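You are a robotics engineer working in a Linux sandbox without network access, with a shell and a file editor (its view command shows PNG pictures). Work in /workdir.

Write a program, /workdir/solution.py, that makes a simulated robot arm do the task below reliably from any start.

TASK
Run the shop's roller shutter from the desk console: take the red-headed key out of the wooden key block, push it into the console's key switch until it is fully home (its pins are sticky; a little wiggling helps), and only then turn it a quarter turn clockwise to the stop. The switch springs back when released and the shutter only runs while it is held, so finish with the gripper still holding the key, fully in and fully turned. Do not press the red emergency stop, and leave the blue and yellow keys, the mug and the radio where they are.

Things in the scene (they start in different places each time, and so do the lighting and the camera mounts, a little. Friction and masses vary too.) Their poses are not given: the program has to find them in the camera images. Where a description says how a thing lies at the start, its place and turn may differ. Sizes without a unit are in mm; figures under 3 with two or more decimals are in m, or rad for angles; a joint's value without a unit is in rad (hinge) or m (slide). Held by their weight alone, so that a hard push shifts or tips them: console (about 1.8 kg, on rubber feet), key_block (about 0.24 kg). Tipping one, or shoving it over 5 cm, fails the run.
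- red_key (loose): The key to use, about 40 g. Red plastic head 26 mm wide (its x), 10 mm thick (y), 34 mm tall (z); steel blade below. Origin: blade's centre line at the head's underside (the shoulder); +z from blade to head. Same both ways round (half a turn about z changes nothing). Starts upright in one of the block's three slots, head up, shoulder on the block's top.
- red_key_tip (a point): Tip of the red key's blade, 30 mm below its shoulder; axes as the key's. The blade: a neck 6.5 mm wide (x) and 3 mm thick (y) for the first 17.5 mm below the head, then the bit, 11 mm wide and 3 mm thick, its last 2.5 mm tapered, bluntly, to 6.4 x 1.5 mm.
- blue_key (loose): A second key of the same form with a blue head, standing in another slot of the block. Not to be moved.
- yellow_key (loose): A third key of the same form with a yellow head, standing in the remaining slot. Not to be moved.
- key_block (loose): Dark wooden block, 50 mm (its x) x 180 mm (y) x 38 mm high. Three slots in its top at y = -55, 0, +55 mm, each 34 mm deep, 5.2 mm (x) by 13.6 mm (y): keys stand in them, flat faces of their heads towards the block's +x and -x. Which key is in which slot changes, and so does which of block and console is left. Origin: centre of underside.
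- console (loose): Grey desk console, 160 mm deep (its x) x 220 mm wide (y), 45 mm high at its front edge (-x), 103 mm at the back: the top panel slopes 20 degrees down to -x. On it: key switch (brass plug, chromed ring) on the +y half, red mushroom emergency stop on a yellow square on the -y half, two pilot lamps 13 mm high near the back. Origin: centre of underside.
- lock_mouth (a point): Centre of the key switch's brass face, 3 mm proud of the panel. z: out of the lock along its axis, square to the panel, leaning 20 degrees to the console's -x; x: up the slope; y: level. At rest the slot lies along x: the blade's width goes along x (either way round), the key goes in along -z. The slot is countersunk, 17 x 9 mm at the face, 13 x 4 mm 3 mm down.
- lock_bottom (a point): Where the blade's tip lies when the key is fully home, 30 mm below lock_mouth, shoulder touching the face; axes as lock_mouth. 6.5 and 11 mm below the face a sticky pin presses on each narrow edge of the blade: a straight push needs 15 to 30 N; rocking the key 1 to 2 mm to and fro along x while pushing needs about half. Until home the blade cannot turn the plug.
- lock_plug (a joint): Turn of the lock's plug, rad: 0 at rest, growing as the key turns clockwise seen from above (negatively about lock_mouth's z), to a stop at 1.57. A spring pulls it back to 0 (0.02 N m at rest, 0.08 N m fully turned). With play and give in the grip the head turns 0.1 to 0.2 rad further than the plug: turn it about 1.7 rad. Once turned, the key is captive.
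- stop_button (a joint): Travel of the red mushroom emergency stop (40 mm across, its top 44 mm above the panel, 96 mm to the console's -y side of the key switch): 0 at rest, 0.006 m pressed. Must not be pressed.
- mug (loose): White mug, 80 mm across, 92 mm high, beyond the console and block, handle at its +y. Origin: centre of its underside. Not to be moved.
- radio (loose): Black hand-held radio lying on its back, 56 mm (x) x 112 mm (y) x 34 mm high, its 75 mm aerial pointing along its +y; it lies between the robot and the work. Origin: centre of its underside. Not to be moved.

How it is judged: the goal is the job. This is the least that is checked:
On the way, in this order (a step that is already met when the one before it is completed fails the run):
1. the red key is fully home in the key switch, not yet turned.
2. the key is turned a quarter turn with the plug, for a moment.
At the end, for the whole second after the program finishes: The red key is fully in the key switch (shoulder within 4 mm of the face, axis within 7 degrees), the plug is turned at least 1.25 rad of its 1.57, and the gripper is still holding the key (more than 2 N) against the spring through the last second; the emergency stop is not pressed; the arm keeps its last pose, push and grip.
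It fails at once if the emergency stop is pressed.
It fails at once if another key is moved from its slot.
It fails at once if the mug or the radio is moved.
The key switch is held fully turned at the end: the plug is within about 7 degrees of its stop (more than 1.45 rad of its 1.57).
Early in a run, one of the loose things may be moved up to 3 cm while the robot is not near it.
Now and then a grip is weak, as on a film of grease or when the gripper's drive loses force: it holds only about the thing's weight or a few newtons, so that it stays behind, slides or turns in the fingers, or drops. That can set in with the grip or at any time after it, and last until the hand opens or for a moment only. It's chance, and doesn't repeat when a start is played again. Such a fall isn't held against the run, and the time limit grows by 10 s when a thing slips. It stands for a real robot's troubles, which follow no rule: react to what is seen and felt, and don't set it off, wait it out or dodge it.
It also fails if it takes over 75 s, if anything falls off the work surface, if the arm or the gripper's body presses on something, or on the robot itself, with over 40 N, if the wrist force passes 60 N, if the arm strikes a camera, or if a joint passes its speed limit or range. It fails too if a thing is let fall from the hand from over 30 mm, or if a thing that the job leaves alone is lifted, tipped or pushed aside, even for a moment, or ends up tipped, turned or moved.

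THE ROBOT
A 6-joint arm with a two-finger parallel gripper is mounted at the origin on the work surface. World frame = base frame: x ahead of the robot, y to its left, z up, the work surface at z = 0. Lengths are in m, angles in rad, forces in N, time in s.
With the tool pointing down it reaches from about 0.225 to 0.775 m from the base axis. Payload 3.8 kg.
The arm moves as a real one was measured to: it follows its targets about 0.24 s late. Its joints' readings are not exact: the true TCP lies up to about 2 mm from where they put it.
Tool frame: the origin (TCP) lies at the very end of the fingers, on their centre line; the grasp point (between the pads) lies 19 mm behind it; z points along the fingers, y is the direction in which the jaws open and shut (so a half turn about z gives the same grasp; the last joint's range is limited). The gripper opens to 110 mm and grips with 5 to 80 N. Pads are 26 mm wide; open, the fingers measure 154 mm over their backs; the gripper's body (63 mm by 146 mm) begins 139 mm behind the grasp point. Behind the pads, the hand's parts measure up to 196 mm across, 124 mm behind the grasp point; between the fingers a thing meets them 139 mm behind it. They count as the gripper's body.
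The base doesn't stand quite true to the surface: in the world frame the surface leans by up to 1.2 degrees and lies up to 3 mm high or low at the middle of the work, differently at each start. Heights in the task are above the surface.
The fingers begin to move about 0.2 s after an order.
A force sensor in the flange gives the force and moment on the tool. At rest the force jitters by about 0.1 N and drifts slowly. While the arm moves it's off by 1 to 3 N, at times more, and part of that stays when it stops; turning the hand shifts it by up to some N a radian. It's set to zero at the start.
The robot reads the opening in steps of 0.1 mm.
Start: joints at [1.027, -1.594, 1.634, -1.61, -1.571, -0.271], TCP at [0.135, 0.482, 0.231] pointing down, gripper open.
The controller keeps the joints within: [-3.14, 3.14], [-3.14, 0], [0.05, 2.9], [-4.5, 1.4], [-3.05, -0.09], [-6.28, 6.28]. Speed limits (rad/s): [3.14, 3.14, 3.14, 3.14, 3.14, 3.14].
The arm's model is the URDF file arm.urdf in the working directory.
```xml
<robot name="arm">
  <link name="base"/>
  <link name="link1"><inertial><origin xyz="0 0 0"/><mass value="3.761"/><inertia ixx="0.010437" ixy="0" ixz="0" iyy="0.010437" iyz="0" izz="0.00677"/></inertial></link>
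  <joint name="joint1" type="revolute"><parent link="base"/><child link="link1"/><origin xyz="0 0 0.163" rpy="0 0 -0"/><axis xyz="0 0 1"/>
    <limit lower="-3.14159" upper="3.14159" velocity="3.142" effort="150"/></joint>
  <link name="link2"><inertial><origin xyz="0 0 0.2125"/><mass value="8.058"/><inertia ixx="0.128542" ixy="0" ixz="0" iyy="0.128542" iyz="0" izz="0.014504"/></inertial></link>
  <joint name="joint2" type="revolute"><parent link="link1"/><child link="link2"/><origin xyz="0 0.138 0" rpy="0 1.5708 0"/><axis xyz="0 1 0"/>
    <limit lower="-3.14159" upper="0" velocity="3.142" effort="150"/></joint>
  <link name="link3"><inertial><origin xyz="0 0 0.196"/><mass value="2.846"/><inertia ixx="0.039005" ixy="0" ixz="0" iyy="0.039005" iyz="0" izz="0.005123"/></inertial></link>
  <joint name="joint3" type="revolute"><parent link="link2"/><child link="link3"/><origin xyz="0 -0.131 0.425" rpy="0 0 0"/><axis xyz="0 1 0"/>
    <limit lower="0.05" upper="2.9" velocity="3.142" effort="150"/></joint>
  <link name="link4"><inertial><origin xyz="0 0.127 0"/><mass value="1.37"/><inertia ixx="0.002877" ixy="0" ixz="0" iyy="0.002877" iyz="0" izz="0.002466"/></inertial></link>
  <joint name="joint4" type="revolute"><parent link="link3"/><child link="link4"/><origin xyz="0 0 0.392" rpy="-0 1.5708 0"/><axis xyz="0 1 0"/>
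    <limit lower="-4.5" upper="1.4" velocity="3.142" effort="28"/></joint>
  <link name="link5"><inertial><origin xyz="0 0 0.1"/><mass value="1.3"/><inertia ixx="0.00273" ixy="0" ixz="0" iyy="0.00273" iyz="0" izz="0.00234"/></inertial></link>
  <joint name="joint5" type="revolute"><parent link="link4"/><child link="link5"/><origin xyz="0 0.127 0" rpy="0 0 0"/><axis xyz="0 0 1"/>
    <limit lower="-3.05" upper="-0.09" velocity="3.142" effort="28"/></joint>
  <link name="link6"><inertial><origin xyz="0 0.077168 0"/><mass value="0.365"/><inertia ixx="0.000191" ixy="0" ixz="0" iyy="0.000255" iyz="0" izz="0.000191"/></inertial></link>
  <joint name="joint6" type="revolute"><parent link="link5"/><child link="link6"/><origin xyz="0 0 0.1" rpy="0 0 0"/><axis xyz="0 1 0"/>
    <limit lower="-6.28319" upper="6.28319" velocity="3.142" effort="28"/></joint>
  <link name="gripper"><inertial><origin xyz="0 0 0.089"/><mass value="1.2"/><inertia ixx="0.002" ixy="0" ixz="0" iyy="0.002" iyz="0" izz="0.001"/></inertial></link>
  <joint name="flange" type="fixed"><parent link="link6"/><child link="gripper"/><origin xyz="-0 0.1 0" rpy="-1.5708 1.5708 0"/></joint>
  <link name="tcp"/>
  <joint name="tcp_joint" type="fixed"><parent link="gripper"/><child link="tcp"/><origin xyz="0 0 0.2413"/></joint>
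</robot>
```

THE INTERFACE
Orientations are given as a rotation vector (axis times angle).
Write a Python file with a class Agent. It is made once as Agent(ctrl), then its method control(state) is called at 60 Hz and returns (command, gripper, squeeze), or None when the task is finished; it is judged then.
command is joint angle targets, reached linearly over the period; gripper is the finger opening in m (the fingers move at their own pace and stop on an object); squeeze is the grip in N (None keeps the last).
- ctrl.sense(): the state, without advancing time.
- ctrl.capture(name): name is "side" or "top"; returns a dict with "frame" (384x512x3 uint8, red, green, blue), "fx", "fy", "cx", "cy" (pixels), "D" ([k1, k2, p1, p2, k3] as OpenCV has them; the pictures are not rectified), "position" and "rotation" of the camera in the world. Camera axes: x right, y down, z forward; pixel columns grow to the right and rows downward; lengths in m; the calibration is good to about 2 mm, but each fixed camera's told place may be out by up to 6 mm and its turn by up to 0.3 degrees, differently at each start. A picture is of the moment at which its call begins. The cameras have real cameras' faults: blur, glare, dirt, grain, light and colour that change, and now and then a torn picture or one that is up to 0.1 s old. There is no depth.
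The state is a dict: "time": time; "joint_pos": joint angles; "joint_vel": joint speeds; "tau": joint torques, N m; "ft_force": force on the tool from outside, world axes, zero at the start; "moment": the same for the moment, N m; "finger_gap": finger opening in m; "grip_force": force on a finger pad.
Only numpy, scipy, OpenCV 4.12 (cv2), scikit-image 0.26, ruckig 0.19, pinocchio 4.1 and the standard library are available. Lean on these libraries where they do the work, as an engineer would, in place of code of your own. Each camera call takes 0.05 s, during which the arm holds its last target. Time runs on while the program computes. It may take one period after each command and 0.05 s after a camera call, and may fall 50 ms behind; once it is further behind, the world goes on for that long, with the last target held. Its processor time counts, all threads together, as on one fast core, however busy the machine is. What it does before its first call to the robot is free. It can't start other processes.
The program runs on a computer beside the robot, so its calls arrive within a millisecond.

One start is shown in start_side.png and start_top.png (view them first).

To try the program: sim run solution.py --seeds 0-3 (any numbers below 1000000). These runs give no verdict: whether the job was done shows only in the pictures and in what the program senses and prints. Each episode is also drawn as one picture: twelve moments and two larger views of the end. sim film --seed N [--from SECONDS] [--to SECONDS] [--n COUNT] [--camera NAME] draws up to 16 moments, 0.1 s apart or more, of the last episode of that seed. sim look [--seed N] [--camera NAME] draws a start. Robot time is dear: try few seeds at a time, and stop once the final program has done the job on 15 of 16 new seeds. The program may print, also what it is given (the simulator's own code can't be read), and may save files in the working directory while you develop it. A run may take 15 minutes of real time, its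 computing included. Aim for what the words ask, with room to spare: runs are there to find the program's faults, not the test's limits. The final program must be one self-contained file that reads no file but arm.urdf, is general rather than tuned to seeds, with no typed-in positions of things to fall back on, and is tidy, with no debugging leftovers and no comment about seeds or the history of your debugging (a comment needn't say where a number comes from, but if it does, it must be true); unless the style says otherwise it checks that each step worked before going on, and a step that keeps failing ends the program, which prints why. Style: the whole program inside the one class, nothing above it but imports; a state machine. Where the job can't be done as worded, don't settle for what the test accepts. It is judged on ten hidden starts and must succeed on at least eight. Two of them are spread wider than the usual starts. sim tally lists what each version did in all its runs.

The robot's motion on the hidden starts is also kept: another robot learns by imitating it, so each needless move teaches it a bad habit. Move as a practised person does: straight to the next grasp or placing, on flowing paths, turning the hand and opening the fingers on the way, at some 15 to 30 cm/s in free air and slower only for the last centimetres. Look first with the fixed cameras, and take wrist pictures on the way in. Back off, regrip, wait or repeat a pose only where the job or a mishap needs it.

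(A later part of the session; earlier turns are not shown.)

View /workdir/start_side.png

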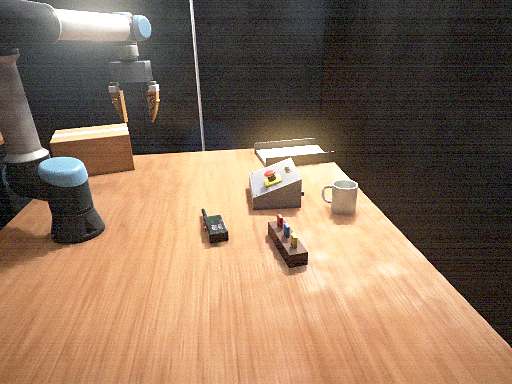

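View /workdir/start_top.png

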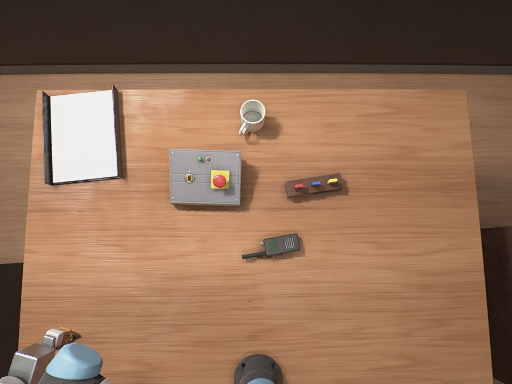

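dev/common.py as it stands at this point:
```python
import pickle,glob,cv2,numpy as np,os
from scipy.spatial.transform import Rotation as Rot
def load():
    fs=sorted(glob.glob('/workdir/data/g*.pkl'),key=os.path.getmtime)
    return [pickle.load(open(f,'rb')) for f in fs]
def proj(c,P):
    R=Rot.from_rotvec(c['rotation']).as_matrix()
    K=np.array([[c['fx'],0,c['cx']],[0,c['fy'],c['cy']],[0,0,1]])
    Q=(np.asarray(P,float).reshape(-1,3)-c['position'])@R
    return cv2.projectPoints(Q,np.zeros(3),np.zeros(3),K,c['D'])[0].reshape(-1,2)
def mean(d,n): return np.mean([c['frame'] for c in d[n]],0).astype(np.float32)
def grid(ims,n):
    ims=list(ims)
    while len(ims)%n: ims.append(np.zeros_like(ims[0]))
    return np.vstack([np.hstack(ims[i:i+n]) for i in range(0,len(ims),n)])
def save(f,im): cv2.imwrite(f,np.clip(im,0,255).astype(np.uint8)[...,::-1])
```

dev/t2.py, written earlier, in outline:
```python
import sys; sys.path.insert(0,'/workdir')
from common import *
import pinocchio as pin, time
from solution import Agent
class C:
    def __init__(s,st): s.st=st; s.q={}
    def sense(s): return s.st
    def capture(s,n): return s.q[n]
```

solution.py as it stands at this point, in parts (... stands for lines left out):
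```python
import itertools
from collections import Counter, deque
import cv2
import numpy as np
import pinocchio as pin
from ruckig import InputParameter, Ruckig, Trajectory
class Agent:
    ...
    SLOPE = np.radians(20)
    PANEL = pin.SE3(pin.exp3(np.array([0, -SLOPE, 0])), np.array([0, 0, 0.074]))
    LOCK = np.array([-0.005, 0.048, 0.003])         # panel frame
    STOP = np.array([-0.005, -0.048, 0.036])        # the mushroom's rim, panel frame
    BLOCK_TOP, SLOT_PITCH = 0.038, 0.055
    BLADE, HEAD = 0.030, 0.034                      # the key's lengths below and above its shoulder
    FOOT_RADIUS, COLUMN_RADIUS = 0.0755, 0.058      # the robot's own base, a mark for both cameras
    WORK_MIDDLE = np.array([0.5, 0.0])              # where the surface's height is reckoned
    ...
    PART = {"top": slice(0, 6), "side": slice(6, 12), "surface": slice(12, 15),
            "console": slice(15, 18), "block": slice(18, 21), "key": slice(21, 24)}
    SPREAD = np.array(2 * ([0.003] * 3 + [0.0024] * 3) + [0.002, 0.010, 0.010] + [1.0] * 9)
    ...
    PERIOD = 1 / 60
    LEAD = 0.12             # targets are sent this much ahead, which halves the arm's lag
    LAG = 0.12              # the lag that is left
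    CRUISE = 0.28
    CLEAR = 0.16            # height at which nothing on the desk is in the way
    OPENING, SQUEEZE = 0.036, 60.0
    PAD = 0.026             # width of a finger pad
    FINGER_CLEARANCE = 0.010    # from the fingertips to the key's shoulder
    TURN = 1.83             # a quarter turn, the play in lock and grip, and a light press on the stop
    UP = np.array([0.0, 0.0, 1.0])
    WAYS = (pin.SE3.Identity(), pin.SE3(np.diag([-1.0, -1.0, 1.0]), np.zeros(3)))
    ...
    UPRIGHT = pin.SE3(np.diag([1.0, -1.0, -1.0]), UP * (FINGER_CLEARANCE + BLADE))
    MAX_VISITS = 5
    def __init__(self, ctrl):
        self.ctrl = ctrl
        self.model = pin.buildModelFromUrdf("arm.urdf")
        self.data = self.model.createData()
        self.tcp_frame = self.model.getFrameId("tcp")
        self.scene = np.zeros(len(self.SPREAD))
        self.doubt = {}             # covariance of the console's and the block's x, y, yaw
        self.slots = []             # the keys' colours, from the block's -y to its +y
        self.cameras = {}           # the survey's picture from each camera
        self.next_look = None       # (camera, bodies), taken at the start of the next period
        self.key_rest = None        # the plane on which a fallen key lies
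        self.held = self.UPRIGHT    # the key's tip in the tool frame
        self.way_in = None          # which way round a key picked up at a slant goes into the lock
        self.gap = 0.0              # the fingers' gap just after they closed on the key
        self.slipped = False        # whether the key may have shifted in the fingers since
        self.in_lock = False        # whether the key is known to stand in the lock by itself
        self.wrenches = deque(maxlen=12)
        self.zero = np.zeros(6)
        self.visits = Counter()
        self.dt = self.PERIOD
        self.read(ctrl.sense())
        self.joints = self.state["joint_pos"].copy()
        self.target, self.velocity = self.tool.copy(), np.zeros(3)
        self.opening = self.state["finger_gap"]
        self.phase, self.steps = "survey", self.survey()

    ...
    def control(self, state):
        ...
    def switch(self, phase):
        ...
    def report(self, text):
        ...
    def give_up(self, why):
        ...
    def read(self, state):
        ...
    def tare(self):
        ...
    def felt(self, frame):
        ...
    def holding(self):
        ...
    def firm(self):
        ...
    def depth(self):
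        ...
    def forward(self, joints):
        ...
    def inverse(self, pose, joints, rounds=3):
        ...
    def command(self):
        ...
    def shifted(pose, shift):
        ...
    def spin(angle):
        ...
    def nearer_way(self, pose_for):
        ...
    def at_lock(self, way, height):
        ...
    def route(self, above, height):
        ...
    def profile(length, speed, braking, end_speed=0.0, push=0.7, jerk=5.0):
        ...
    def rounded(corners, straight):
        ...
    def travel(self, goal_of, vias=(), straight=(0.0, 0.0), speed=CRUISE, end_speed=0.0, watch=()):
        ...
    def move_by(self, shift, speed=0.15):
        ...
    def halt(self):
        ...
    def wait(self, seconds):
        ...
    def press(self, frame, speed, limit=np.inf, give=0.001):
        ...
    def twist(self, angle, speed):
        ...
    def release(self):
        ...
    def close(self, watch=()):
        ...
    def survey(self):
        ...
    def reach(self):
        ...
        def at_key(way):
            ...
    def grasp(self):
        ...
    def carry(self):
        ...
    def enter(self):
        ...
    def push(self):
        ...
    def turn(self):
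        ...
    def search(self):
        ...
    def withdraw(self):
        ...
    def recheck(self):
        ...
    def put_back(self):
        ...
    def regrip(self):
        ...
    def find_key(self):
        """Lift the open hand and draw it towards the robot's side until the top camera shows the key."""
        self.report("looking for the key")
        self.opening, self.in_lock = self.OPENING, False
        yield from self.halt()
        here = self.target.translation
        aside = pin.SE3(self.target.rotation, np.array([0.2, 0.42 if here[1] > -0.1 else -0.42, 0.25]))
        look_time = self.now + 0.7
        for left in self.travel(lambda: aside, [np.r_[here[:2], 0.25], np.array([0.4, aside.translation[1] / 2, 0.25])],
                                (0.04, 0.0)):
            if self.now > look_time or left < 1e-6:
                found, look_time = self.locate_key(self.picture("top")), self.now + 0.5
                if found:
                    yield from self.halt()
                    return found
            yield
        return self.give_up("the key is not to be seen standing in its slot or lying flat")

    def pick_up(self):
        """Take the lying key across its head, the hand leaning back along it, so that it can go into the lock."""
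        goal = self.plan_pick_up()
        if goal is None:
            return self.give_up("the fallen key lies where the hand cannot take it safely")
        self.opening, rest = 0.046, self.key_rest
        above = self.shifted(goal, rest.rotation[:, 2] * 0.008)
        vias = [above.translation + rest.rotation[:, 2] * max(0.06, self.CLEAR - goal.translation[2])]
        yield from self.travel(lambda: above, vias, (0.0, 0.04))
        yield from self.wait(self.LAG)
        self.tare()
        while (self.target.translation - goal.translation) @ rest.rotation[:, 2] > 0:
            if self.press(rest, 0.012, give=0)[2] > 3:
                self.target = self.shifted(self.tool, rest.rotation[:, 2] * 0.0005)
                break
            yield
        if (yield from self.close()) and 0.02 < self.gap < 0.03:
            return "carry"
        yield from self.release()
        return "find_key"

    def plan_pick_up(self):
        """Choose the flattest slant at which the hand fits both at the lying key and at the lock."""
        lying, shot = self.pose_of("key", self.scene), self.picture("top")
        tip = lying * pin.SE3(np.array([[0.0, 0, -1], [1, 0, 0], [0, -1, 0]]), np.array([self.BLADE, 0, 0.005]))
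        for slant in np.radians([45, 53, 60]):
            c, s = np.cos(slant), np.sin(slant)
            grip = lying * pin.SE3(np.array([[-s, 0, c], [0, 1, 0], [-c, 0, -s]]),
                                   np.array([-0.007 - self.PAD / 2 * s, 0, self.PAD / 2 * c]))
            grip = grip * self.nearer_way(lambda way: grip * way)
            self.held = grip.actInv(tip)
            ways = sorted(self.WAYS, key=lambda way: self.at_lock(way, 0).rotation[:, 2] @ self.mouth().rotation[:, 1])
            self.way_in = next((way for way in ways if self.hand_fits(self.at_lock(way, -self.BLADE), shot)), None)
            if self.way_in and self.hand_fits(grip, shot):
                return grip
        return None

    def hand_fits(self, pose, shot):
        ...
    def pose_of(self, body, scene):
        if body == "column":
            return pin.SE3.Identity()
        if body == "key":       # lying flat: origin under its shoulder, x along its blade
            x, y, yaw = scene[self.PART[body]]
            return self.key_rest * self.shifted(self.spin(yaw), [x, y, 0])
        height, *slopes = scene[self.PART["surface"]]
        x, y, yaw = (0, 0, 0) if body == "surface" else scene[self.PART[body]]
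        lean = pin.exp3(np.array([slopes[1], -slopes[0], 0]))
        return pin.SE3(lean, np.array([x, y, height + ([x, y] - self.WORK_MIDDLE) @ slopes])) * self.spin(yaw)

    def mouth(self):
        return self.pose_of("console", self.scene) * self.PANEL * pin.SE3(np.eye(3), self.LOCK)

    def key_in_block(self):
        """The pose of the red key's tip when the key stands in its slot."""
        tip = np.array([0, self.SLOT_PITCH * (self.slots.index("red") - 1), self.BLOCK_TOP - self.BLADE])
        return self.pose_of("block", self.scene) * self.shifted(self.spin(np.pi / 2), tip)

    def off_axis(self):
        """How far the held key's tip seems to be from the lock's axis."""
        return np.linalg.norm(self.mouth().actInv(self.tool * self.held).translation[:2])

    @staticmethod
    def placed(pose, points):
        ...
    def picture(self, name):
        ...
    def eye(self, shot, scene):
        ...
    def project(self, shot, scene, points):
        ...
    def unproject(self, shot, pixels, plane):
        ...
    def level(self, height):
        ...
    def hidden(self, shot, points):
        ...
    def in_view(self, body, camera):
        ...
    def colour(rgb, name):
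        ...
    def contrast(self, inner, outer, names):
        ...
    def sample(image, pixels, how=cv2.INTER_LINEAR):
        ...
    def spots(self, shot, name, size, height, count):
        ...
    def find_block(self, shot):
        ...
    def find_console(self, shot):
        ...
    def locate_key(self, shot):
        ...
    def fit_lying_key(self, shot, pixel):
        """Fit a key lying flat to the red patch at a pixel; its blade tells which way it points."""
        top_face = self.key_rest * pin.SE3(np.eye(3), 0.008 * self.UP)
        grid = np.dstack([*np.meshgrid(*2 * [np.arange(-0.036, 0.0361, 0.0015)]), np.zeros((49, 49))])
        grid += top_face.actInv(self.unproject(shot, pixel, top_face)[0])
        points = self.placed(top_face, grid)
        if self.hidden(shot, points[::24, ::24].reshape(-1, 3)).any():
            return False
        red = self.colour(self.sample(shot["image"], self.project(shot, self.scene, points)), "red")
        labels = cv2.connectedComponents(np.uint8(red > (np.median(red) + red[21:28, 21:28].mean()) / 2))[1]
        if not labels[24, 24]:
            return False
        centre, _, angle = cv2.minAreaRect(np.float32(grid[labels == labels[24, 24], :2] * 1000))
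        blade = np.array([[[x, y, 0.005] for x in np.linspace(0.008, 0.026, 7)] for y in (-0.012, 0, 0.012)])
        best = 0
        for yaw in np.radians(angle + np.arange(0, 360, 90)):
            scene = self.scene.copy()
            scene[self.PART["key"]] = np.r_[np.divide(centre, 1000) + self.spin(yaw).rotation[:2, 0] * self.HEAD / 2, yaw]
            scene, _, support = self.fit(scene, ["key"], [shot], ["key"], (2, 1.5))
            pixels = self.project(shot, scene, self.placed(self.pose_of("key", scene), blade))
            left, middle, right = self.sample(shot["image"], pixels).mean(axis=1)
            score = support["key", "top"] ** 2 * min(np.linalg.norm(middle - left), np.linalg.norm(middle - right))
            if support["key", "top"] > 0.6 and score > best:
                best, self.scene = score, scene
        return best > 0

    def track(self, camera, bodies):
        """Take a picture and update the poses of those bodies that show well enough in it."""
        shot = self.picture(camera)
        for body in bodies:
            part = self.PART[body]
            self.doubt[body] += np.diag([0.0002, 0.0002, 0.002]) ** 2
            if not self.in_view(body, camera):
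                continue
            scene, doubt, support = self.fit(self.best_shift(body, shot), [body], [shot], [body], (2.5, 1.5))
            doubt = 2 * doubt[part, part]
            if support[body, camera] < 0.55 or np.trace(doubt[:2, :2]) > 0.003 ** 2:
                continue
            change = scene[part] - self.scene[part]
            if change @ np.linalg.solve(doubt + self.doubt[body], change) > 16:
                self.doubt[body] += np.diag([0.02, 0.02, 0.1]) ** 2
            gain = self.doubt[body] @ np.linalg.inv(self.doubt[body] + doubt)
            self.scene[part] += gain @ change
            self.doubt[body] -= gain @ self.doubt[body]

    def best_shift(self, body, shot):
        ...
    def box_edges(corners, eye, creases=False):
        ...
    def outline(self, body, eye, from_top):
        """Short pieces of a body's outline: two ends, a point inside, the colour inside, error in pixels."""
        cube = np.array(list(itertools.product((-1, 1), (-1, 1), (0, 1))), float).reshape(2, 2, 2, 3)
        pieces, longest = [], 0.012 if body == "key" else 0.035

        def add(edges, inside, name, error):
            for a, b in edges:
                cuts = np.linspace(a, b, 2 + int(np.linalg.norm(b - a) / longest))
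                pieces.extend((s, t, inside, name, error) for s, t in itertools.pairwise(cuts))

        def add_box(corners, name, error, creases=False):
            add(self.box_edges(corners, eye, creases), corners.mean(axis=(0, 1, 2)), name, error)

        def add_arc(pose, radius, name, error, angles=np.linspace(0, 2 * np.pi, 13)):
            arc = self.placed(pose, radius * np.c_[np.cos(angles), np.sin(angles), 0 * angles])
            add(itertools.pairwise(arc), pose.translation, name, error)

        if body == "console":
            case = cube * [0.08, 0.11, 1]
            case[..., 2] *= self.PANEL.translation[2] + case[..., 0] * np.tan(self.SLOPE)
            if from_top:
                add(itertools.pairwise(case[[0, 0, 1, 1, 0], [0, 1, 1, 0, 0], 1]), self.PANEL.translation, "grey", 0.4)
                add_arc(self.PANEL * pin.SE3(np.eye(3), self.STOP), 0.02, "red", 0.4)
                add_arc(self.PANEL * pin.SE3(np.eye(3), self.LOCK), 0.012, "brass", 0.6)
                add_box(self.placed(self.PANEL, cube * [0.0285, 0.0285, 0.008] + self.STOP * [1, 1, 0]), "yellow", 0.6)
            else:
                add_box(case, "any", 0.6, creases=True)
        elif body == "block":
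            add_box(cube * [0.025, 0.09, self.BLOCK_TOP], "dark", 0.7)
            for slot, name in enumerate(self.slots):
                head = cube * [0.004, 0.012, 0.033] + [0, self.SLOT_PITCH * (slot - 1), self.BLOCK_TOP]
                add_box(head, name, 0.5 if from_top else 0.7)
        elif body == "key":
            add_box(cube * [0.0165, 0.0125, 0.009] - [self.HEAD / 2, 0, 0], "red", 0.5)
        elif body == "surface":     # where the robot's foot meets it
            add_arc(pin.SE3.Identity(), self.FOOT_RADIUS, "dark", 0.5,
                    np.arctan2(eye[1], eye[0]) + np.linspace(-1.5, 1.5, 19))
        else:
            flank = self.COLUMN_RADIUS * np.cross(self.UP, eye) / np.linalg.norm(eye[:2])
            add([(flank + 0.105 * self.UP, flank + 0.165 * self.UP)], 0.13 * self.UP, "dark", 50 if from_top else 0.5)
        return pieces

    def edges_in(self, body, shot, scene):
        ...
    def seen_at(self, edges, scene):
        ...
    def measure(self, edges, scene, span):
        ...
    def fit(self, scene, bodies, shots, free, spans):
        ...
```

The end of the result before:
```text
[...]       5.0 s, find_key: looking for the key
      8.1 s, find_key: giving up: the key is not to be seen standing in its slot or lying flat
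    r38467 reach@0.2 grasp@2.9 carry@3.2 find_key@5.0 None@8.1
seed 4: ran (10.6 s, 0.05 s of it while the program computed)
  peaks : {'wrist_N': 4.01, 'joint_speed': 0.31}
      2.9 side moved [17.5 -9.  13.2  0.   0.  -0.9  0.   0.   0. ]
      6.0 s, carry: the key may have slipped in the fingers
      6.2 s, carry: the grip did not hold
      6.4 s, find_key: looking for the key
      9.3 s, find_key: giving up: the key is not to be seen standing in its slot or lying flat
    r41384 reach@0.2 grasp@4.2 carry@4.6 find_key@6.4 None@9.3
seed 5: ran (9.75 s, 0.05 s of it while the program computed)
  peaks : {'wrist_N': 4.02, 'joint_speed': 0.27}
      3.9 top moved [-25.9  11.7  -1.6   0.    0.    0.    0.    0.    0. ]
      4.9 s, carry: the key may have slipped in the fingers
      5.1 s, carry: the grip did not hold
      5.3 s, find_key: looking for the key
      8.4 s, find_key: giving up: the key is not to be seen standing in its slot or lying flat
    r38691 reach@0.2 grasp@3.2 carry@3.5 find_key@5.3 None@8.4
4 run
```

```bash
cd /workdir; cat > dev/z5.py <<'E'
from common import *
import sys
ims=[]
for f in sys.argv[1:]:
    d=pickle.load(open('/workdir/data/%s.pkl'%f,'rb'))
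    S=[s for s in d['shots'] if s['phase'] in('find_key','pick_up') and s['name']=='top']
    for s in (S[0],S[-1]): ims.append(cv2.resize(s['frame'][90:310,110:430],None,fx=1.6,fy=1.6,interpolation=cv2.INTER_CUBIC))
save('/tmp/a.png',grid(ims,4))
E
python dev/z5.py r37615 r38467 r41384 r38691; mkdir -p data/drop; for r in r37615 r38467 r41384 r38691; do cp data/$r.pkl data/drop/a$r.pkl; done
```

View /tmp/a.png

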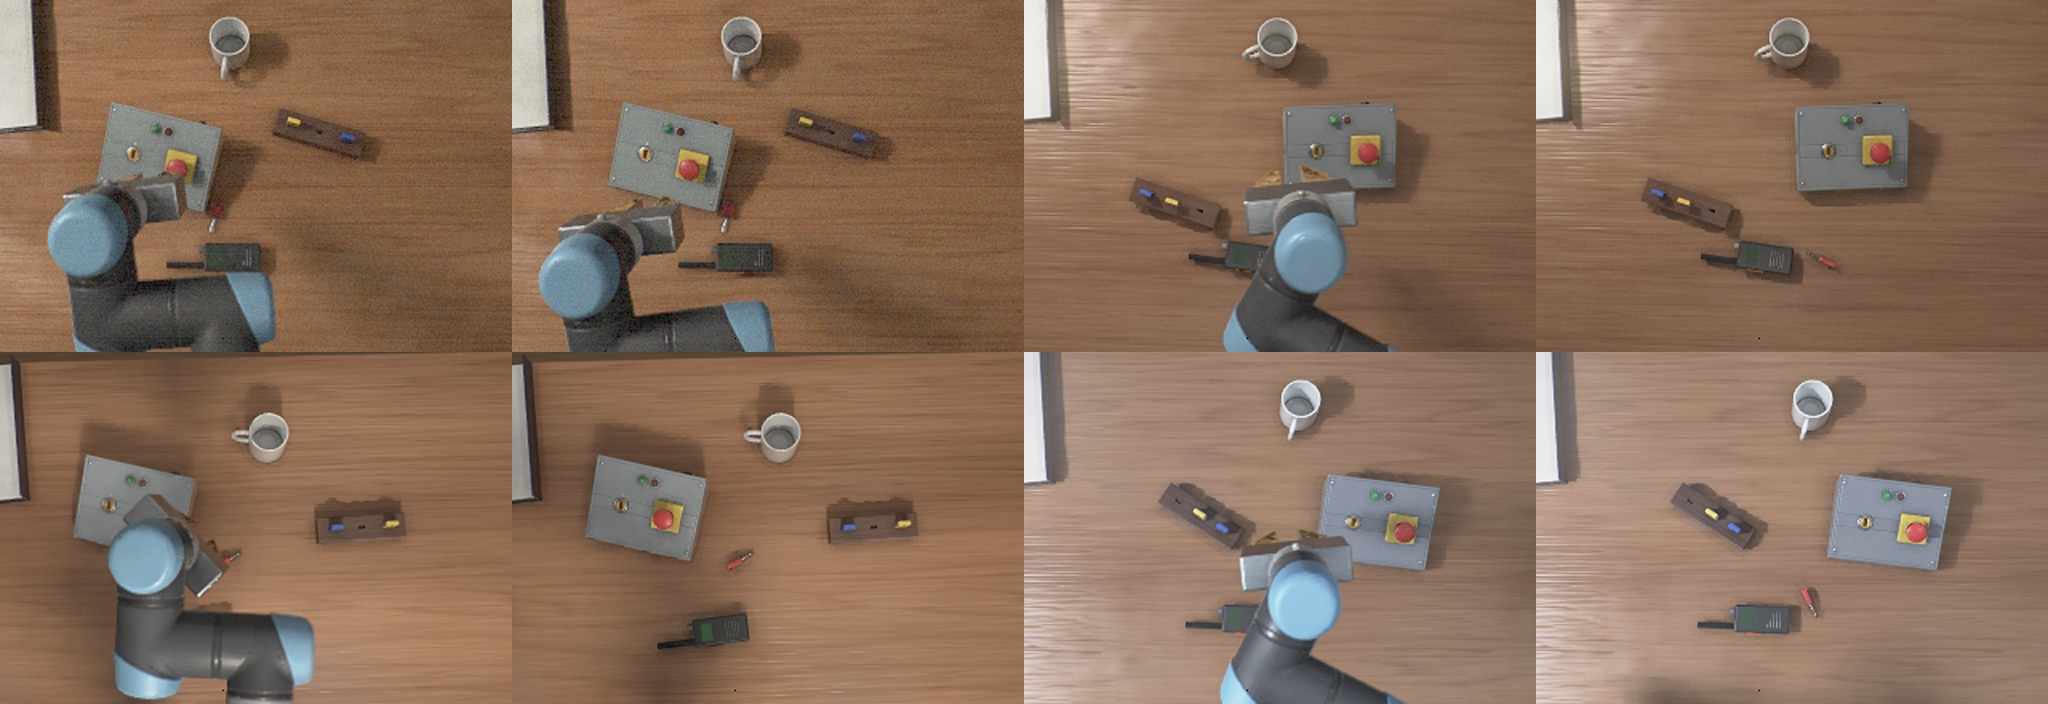

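```bash
cd /workdir; cat > dev/ed.py <<'E'
s=open('/workdir/solution.py').read()
def rep(a,b):
    global s
    assert s.count(a)==1,(s.count(a),a)
    s=s.replace(a,b)
def between(a,b,new):
    global s
    i=s.index(a); j=s.index(b,i); s=s[:i]+new+s[j:]
def done(): open('/workdir/solution.py','w').write(s)
E
cat > dev/edit2.py <<'EOF'
from ed import *
rep('''a fallen key lies
''','''a fallen key lies
        self.on_edge = False        # whether it lies on its narrow edge rather than flat
''')
rep("standing in its slot or lying flat","in its slot, on the desk or on the panel")
rep("0.02 < self.gap < 0.03:","abs(self.gap - across) < 0.005:")
rep('''        self.opening, rest = 0.046, self.key_rest
''','''        across, rest = self.lying_size()[0], self.key_rest
        self.opening = across + 0.02
''')
between("        tip = lying * pin","            grip = grip * self.nearer",'''        tip = lying * pin.SE3(np.array([[0.0, 0, -1], [1, 0, 0], [0, -1, 0]]),
                              np.array([self.BLADE, 0, self.lying_size()[1] / 2])) * self.spin(self.on_edge * np.pi / 2)
        for slant in np.radians([45, 53, 60, 68, 75]):
            # One corner of the fingertips stays behind the shoulder, the other just off the surface.
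            c, s = np.cos(slant), np.sin(slant)
            grip = lying * pin.SE3(np.array([[-s, 0, c], [0, 1, 0], [-c, 0, -s]]),
                                   np.array([-0.007 - self.PAD / 2 * s, 0, self.PAD / 2 * c + 0.004 * self.on_edge]))
''')
rep('''            ways = sorted(self.WAYS, key=lambda way: self.at_lock(way, 0).rotation[:, 2] @ self.mouth().rotation[:, 1])
''','''            preferred = self.mouth().rotation @ [1, 1, 0]      # lean up the slope, or away from the stop
            ways = sorted(self.WAYS, key=lambda way: self.at_lock(way, 0).rotation[:, 2] @ preferred)
''')
rep("# lying flat: origin","# fallen: origin")
rep('''    def off_axis(self):''','''    def lying_size(self):
        """The width and height of a fallen key's head."""
        return (0.010, 0.026) if self.on_edge else (0.026, 0.010)

    def off_axis(self):''')
rep("Fit a key lying flat to","Fit a fallen key to")
rep('''self.key_rest * pin.SE3(np.eye(3), 0.008 * self.UP)''','''self.key_rest * pin.SE3(np.eye(3), 0.01 * self.UP)''')
between("        blade = np.array([[[x, y, 0.005]","    def track(self",'''        centre, best = np.divide(centre, 1000), (0, self.scene, False)
        for self.on_edge, yaw in itertools.product((False, True), np.radians(angle + np.arange(0, 360, 90))):
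            scene = self.scene.copy()
            scene[self.PART["key"]] = np.r_[centre + self.spin(yaw).rotation[:2, 0] * self.HEAD / 2, yaw]
            scene, _, support = self.fit(scene, ["key"], [shot], ["key"], (2, 1.5))
            blade = np.array([[[x, y, self.lying_size()[1] / 2] for x in np.linspace(0.01, 0.027, 7)]
                              for y in (-0.013, 0, 0.013)])
            left, middle, right = self.sample(shot["image"], self.project(shot, scene, self.placed(self.pose_of("key", scene), blade)))
            stands_out = np.minimum(np.linalg.norm(middle - left, axis=1), np.linalg.norm(middle - right, axis=1)).mean()
            score = (support["key", "top"] > 0.6) * support["key", "top"] ** 3 * stands_out
            best = max(best, (score, scene, self.on_edge), key=lambda entry: entry[0])
        score, self.scene, self.on_edge = best
        return score > 0

''')
rep('''            add_box(cube * [0.0165, 0.0125, 0.009] - [self.HEAD / 2, 0, 0], "red", 0.5)''','''            size = np.r_[self.HEAD, self.lying_size()] - 0.0015      # less its rounded corners
            add_box(cube * size * [0.5, 0.5, 1] - [self.HEAD / 2, 0, 0], "red", 0.5)''')
done()
EOF
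python dev/edit2.py
cat > dev/t3.py <<'E'
from t2 import *
ims=[]
for f in sorted(glob.glob('/workdir/data/drop/*.pkl')):
    d=pickle.load(open(f,'rb'));S=d['shots'];c=C(S[0]['state']);c.q={s['name']:conv(s) for s in S[:2]};a=Agent(c);next(a.steps)
    K=[s for s in S if s['phase'] in('find_key','pick_up') and s['name']=='top']
    for s in K[-2:]:
        a.scene=s['scene'].copy();a.read(s['state']);a.joints=s['state']['joint_pos'];a.target=a.tool;c.q['top']=conv(s);sh=a.picture('top')
        t=time.process_time();r=a.locate_key(sh);t=time.process_time()-t
        print(f[-12:],r,'%.2f'%t,end=' ')
        if r=='pick_up':
            g=a.plan_pick_up();P=a.pose_of('key',a.scene)
            print(a.on_edge,P.translation*1e3,np.degrees(a.scene[23]).round(),g and np.degrees(np.arccos(-a.held.rotation[2,2])).round(),end='')
            u=a.project(sh,a.scene,P.translation).round();im=cv2.resize(cv2.getRectSubPix(sh['image'],(41,41),tuple(u)),None,fx=8,fy=8,interpolation=cv2.INTER_CUBIC)
            F=lambda p:tuple(((a.project(sh,a.scene,P.act(np.array(p,float)))-u)*8+163.5).astype(int).tolist())
            h=a.lying_size()[1]/2
            for pc in a.outline('key',P.actInv(a.eye(sh,a.scene).translation),True)+[([0,0,h],[.03,0,h])]: cv2.line(im,F(pc[0]),F(pc[1]),(0,255,0))
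            ims.append(im)
        print()
save('/tmp/a.png',grid(ims,6))
# how often a pick-up can be planned
rng=np.random.default_rng(0)
for edge in(False,True):
    ok=[]
    for i in range(150):
        a.key_rest=a.level(0);a.on_edge=edge;a.scene[21:]=rng.uniform([.36,-.3,-3.14],[.62,.3,3.14]);ok.append(a.plan_pick_up() is not None)
    print(edge,np.mean(ok))
E
OMP_NUM_THREADS=1 python dev/t3.py
```

View /tmp/a.png

```text
/ar37615.pkl pick_up 0.04 False [451.   81.7   1.6] 169.0 None
/ar37615.pkl pick_up 0.04 False [450.   82.6   1.6] 166.0 None
/ar38467.pkl pick_up 0.04 True [356.3 -88.8  -2.9] 66.0 68.0
/ar38467.pkl pick_up 0.04 True [356.3 -89.1  -2.9] 66.0 68.0
/ar38691.pkl pick_up 0.04 True [380.7 -76.9  -0.5] 204.0 None
/ar38691.pkl pick_up 0.04 True [380.8 -77.   -0.5] 205.0 None
/ar41384.pkl pick_up 0.04 True [500.2  15.1   0.3] 299.0 45.0
/ar41384.pkl pick_up 0.04 True [500.1  15.    0.3] 298.0 45.0
False 0.4533333333333333
True 0.44666666666666666
```

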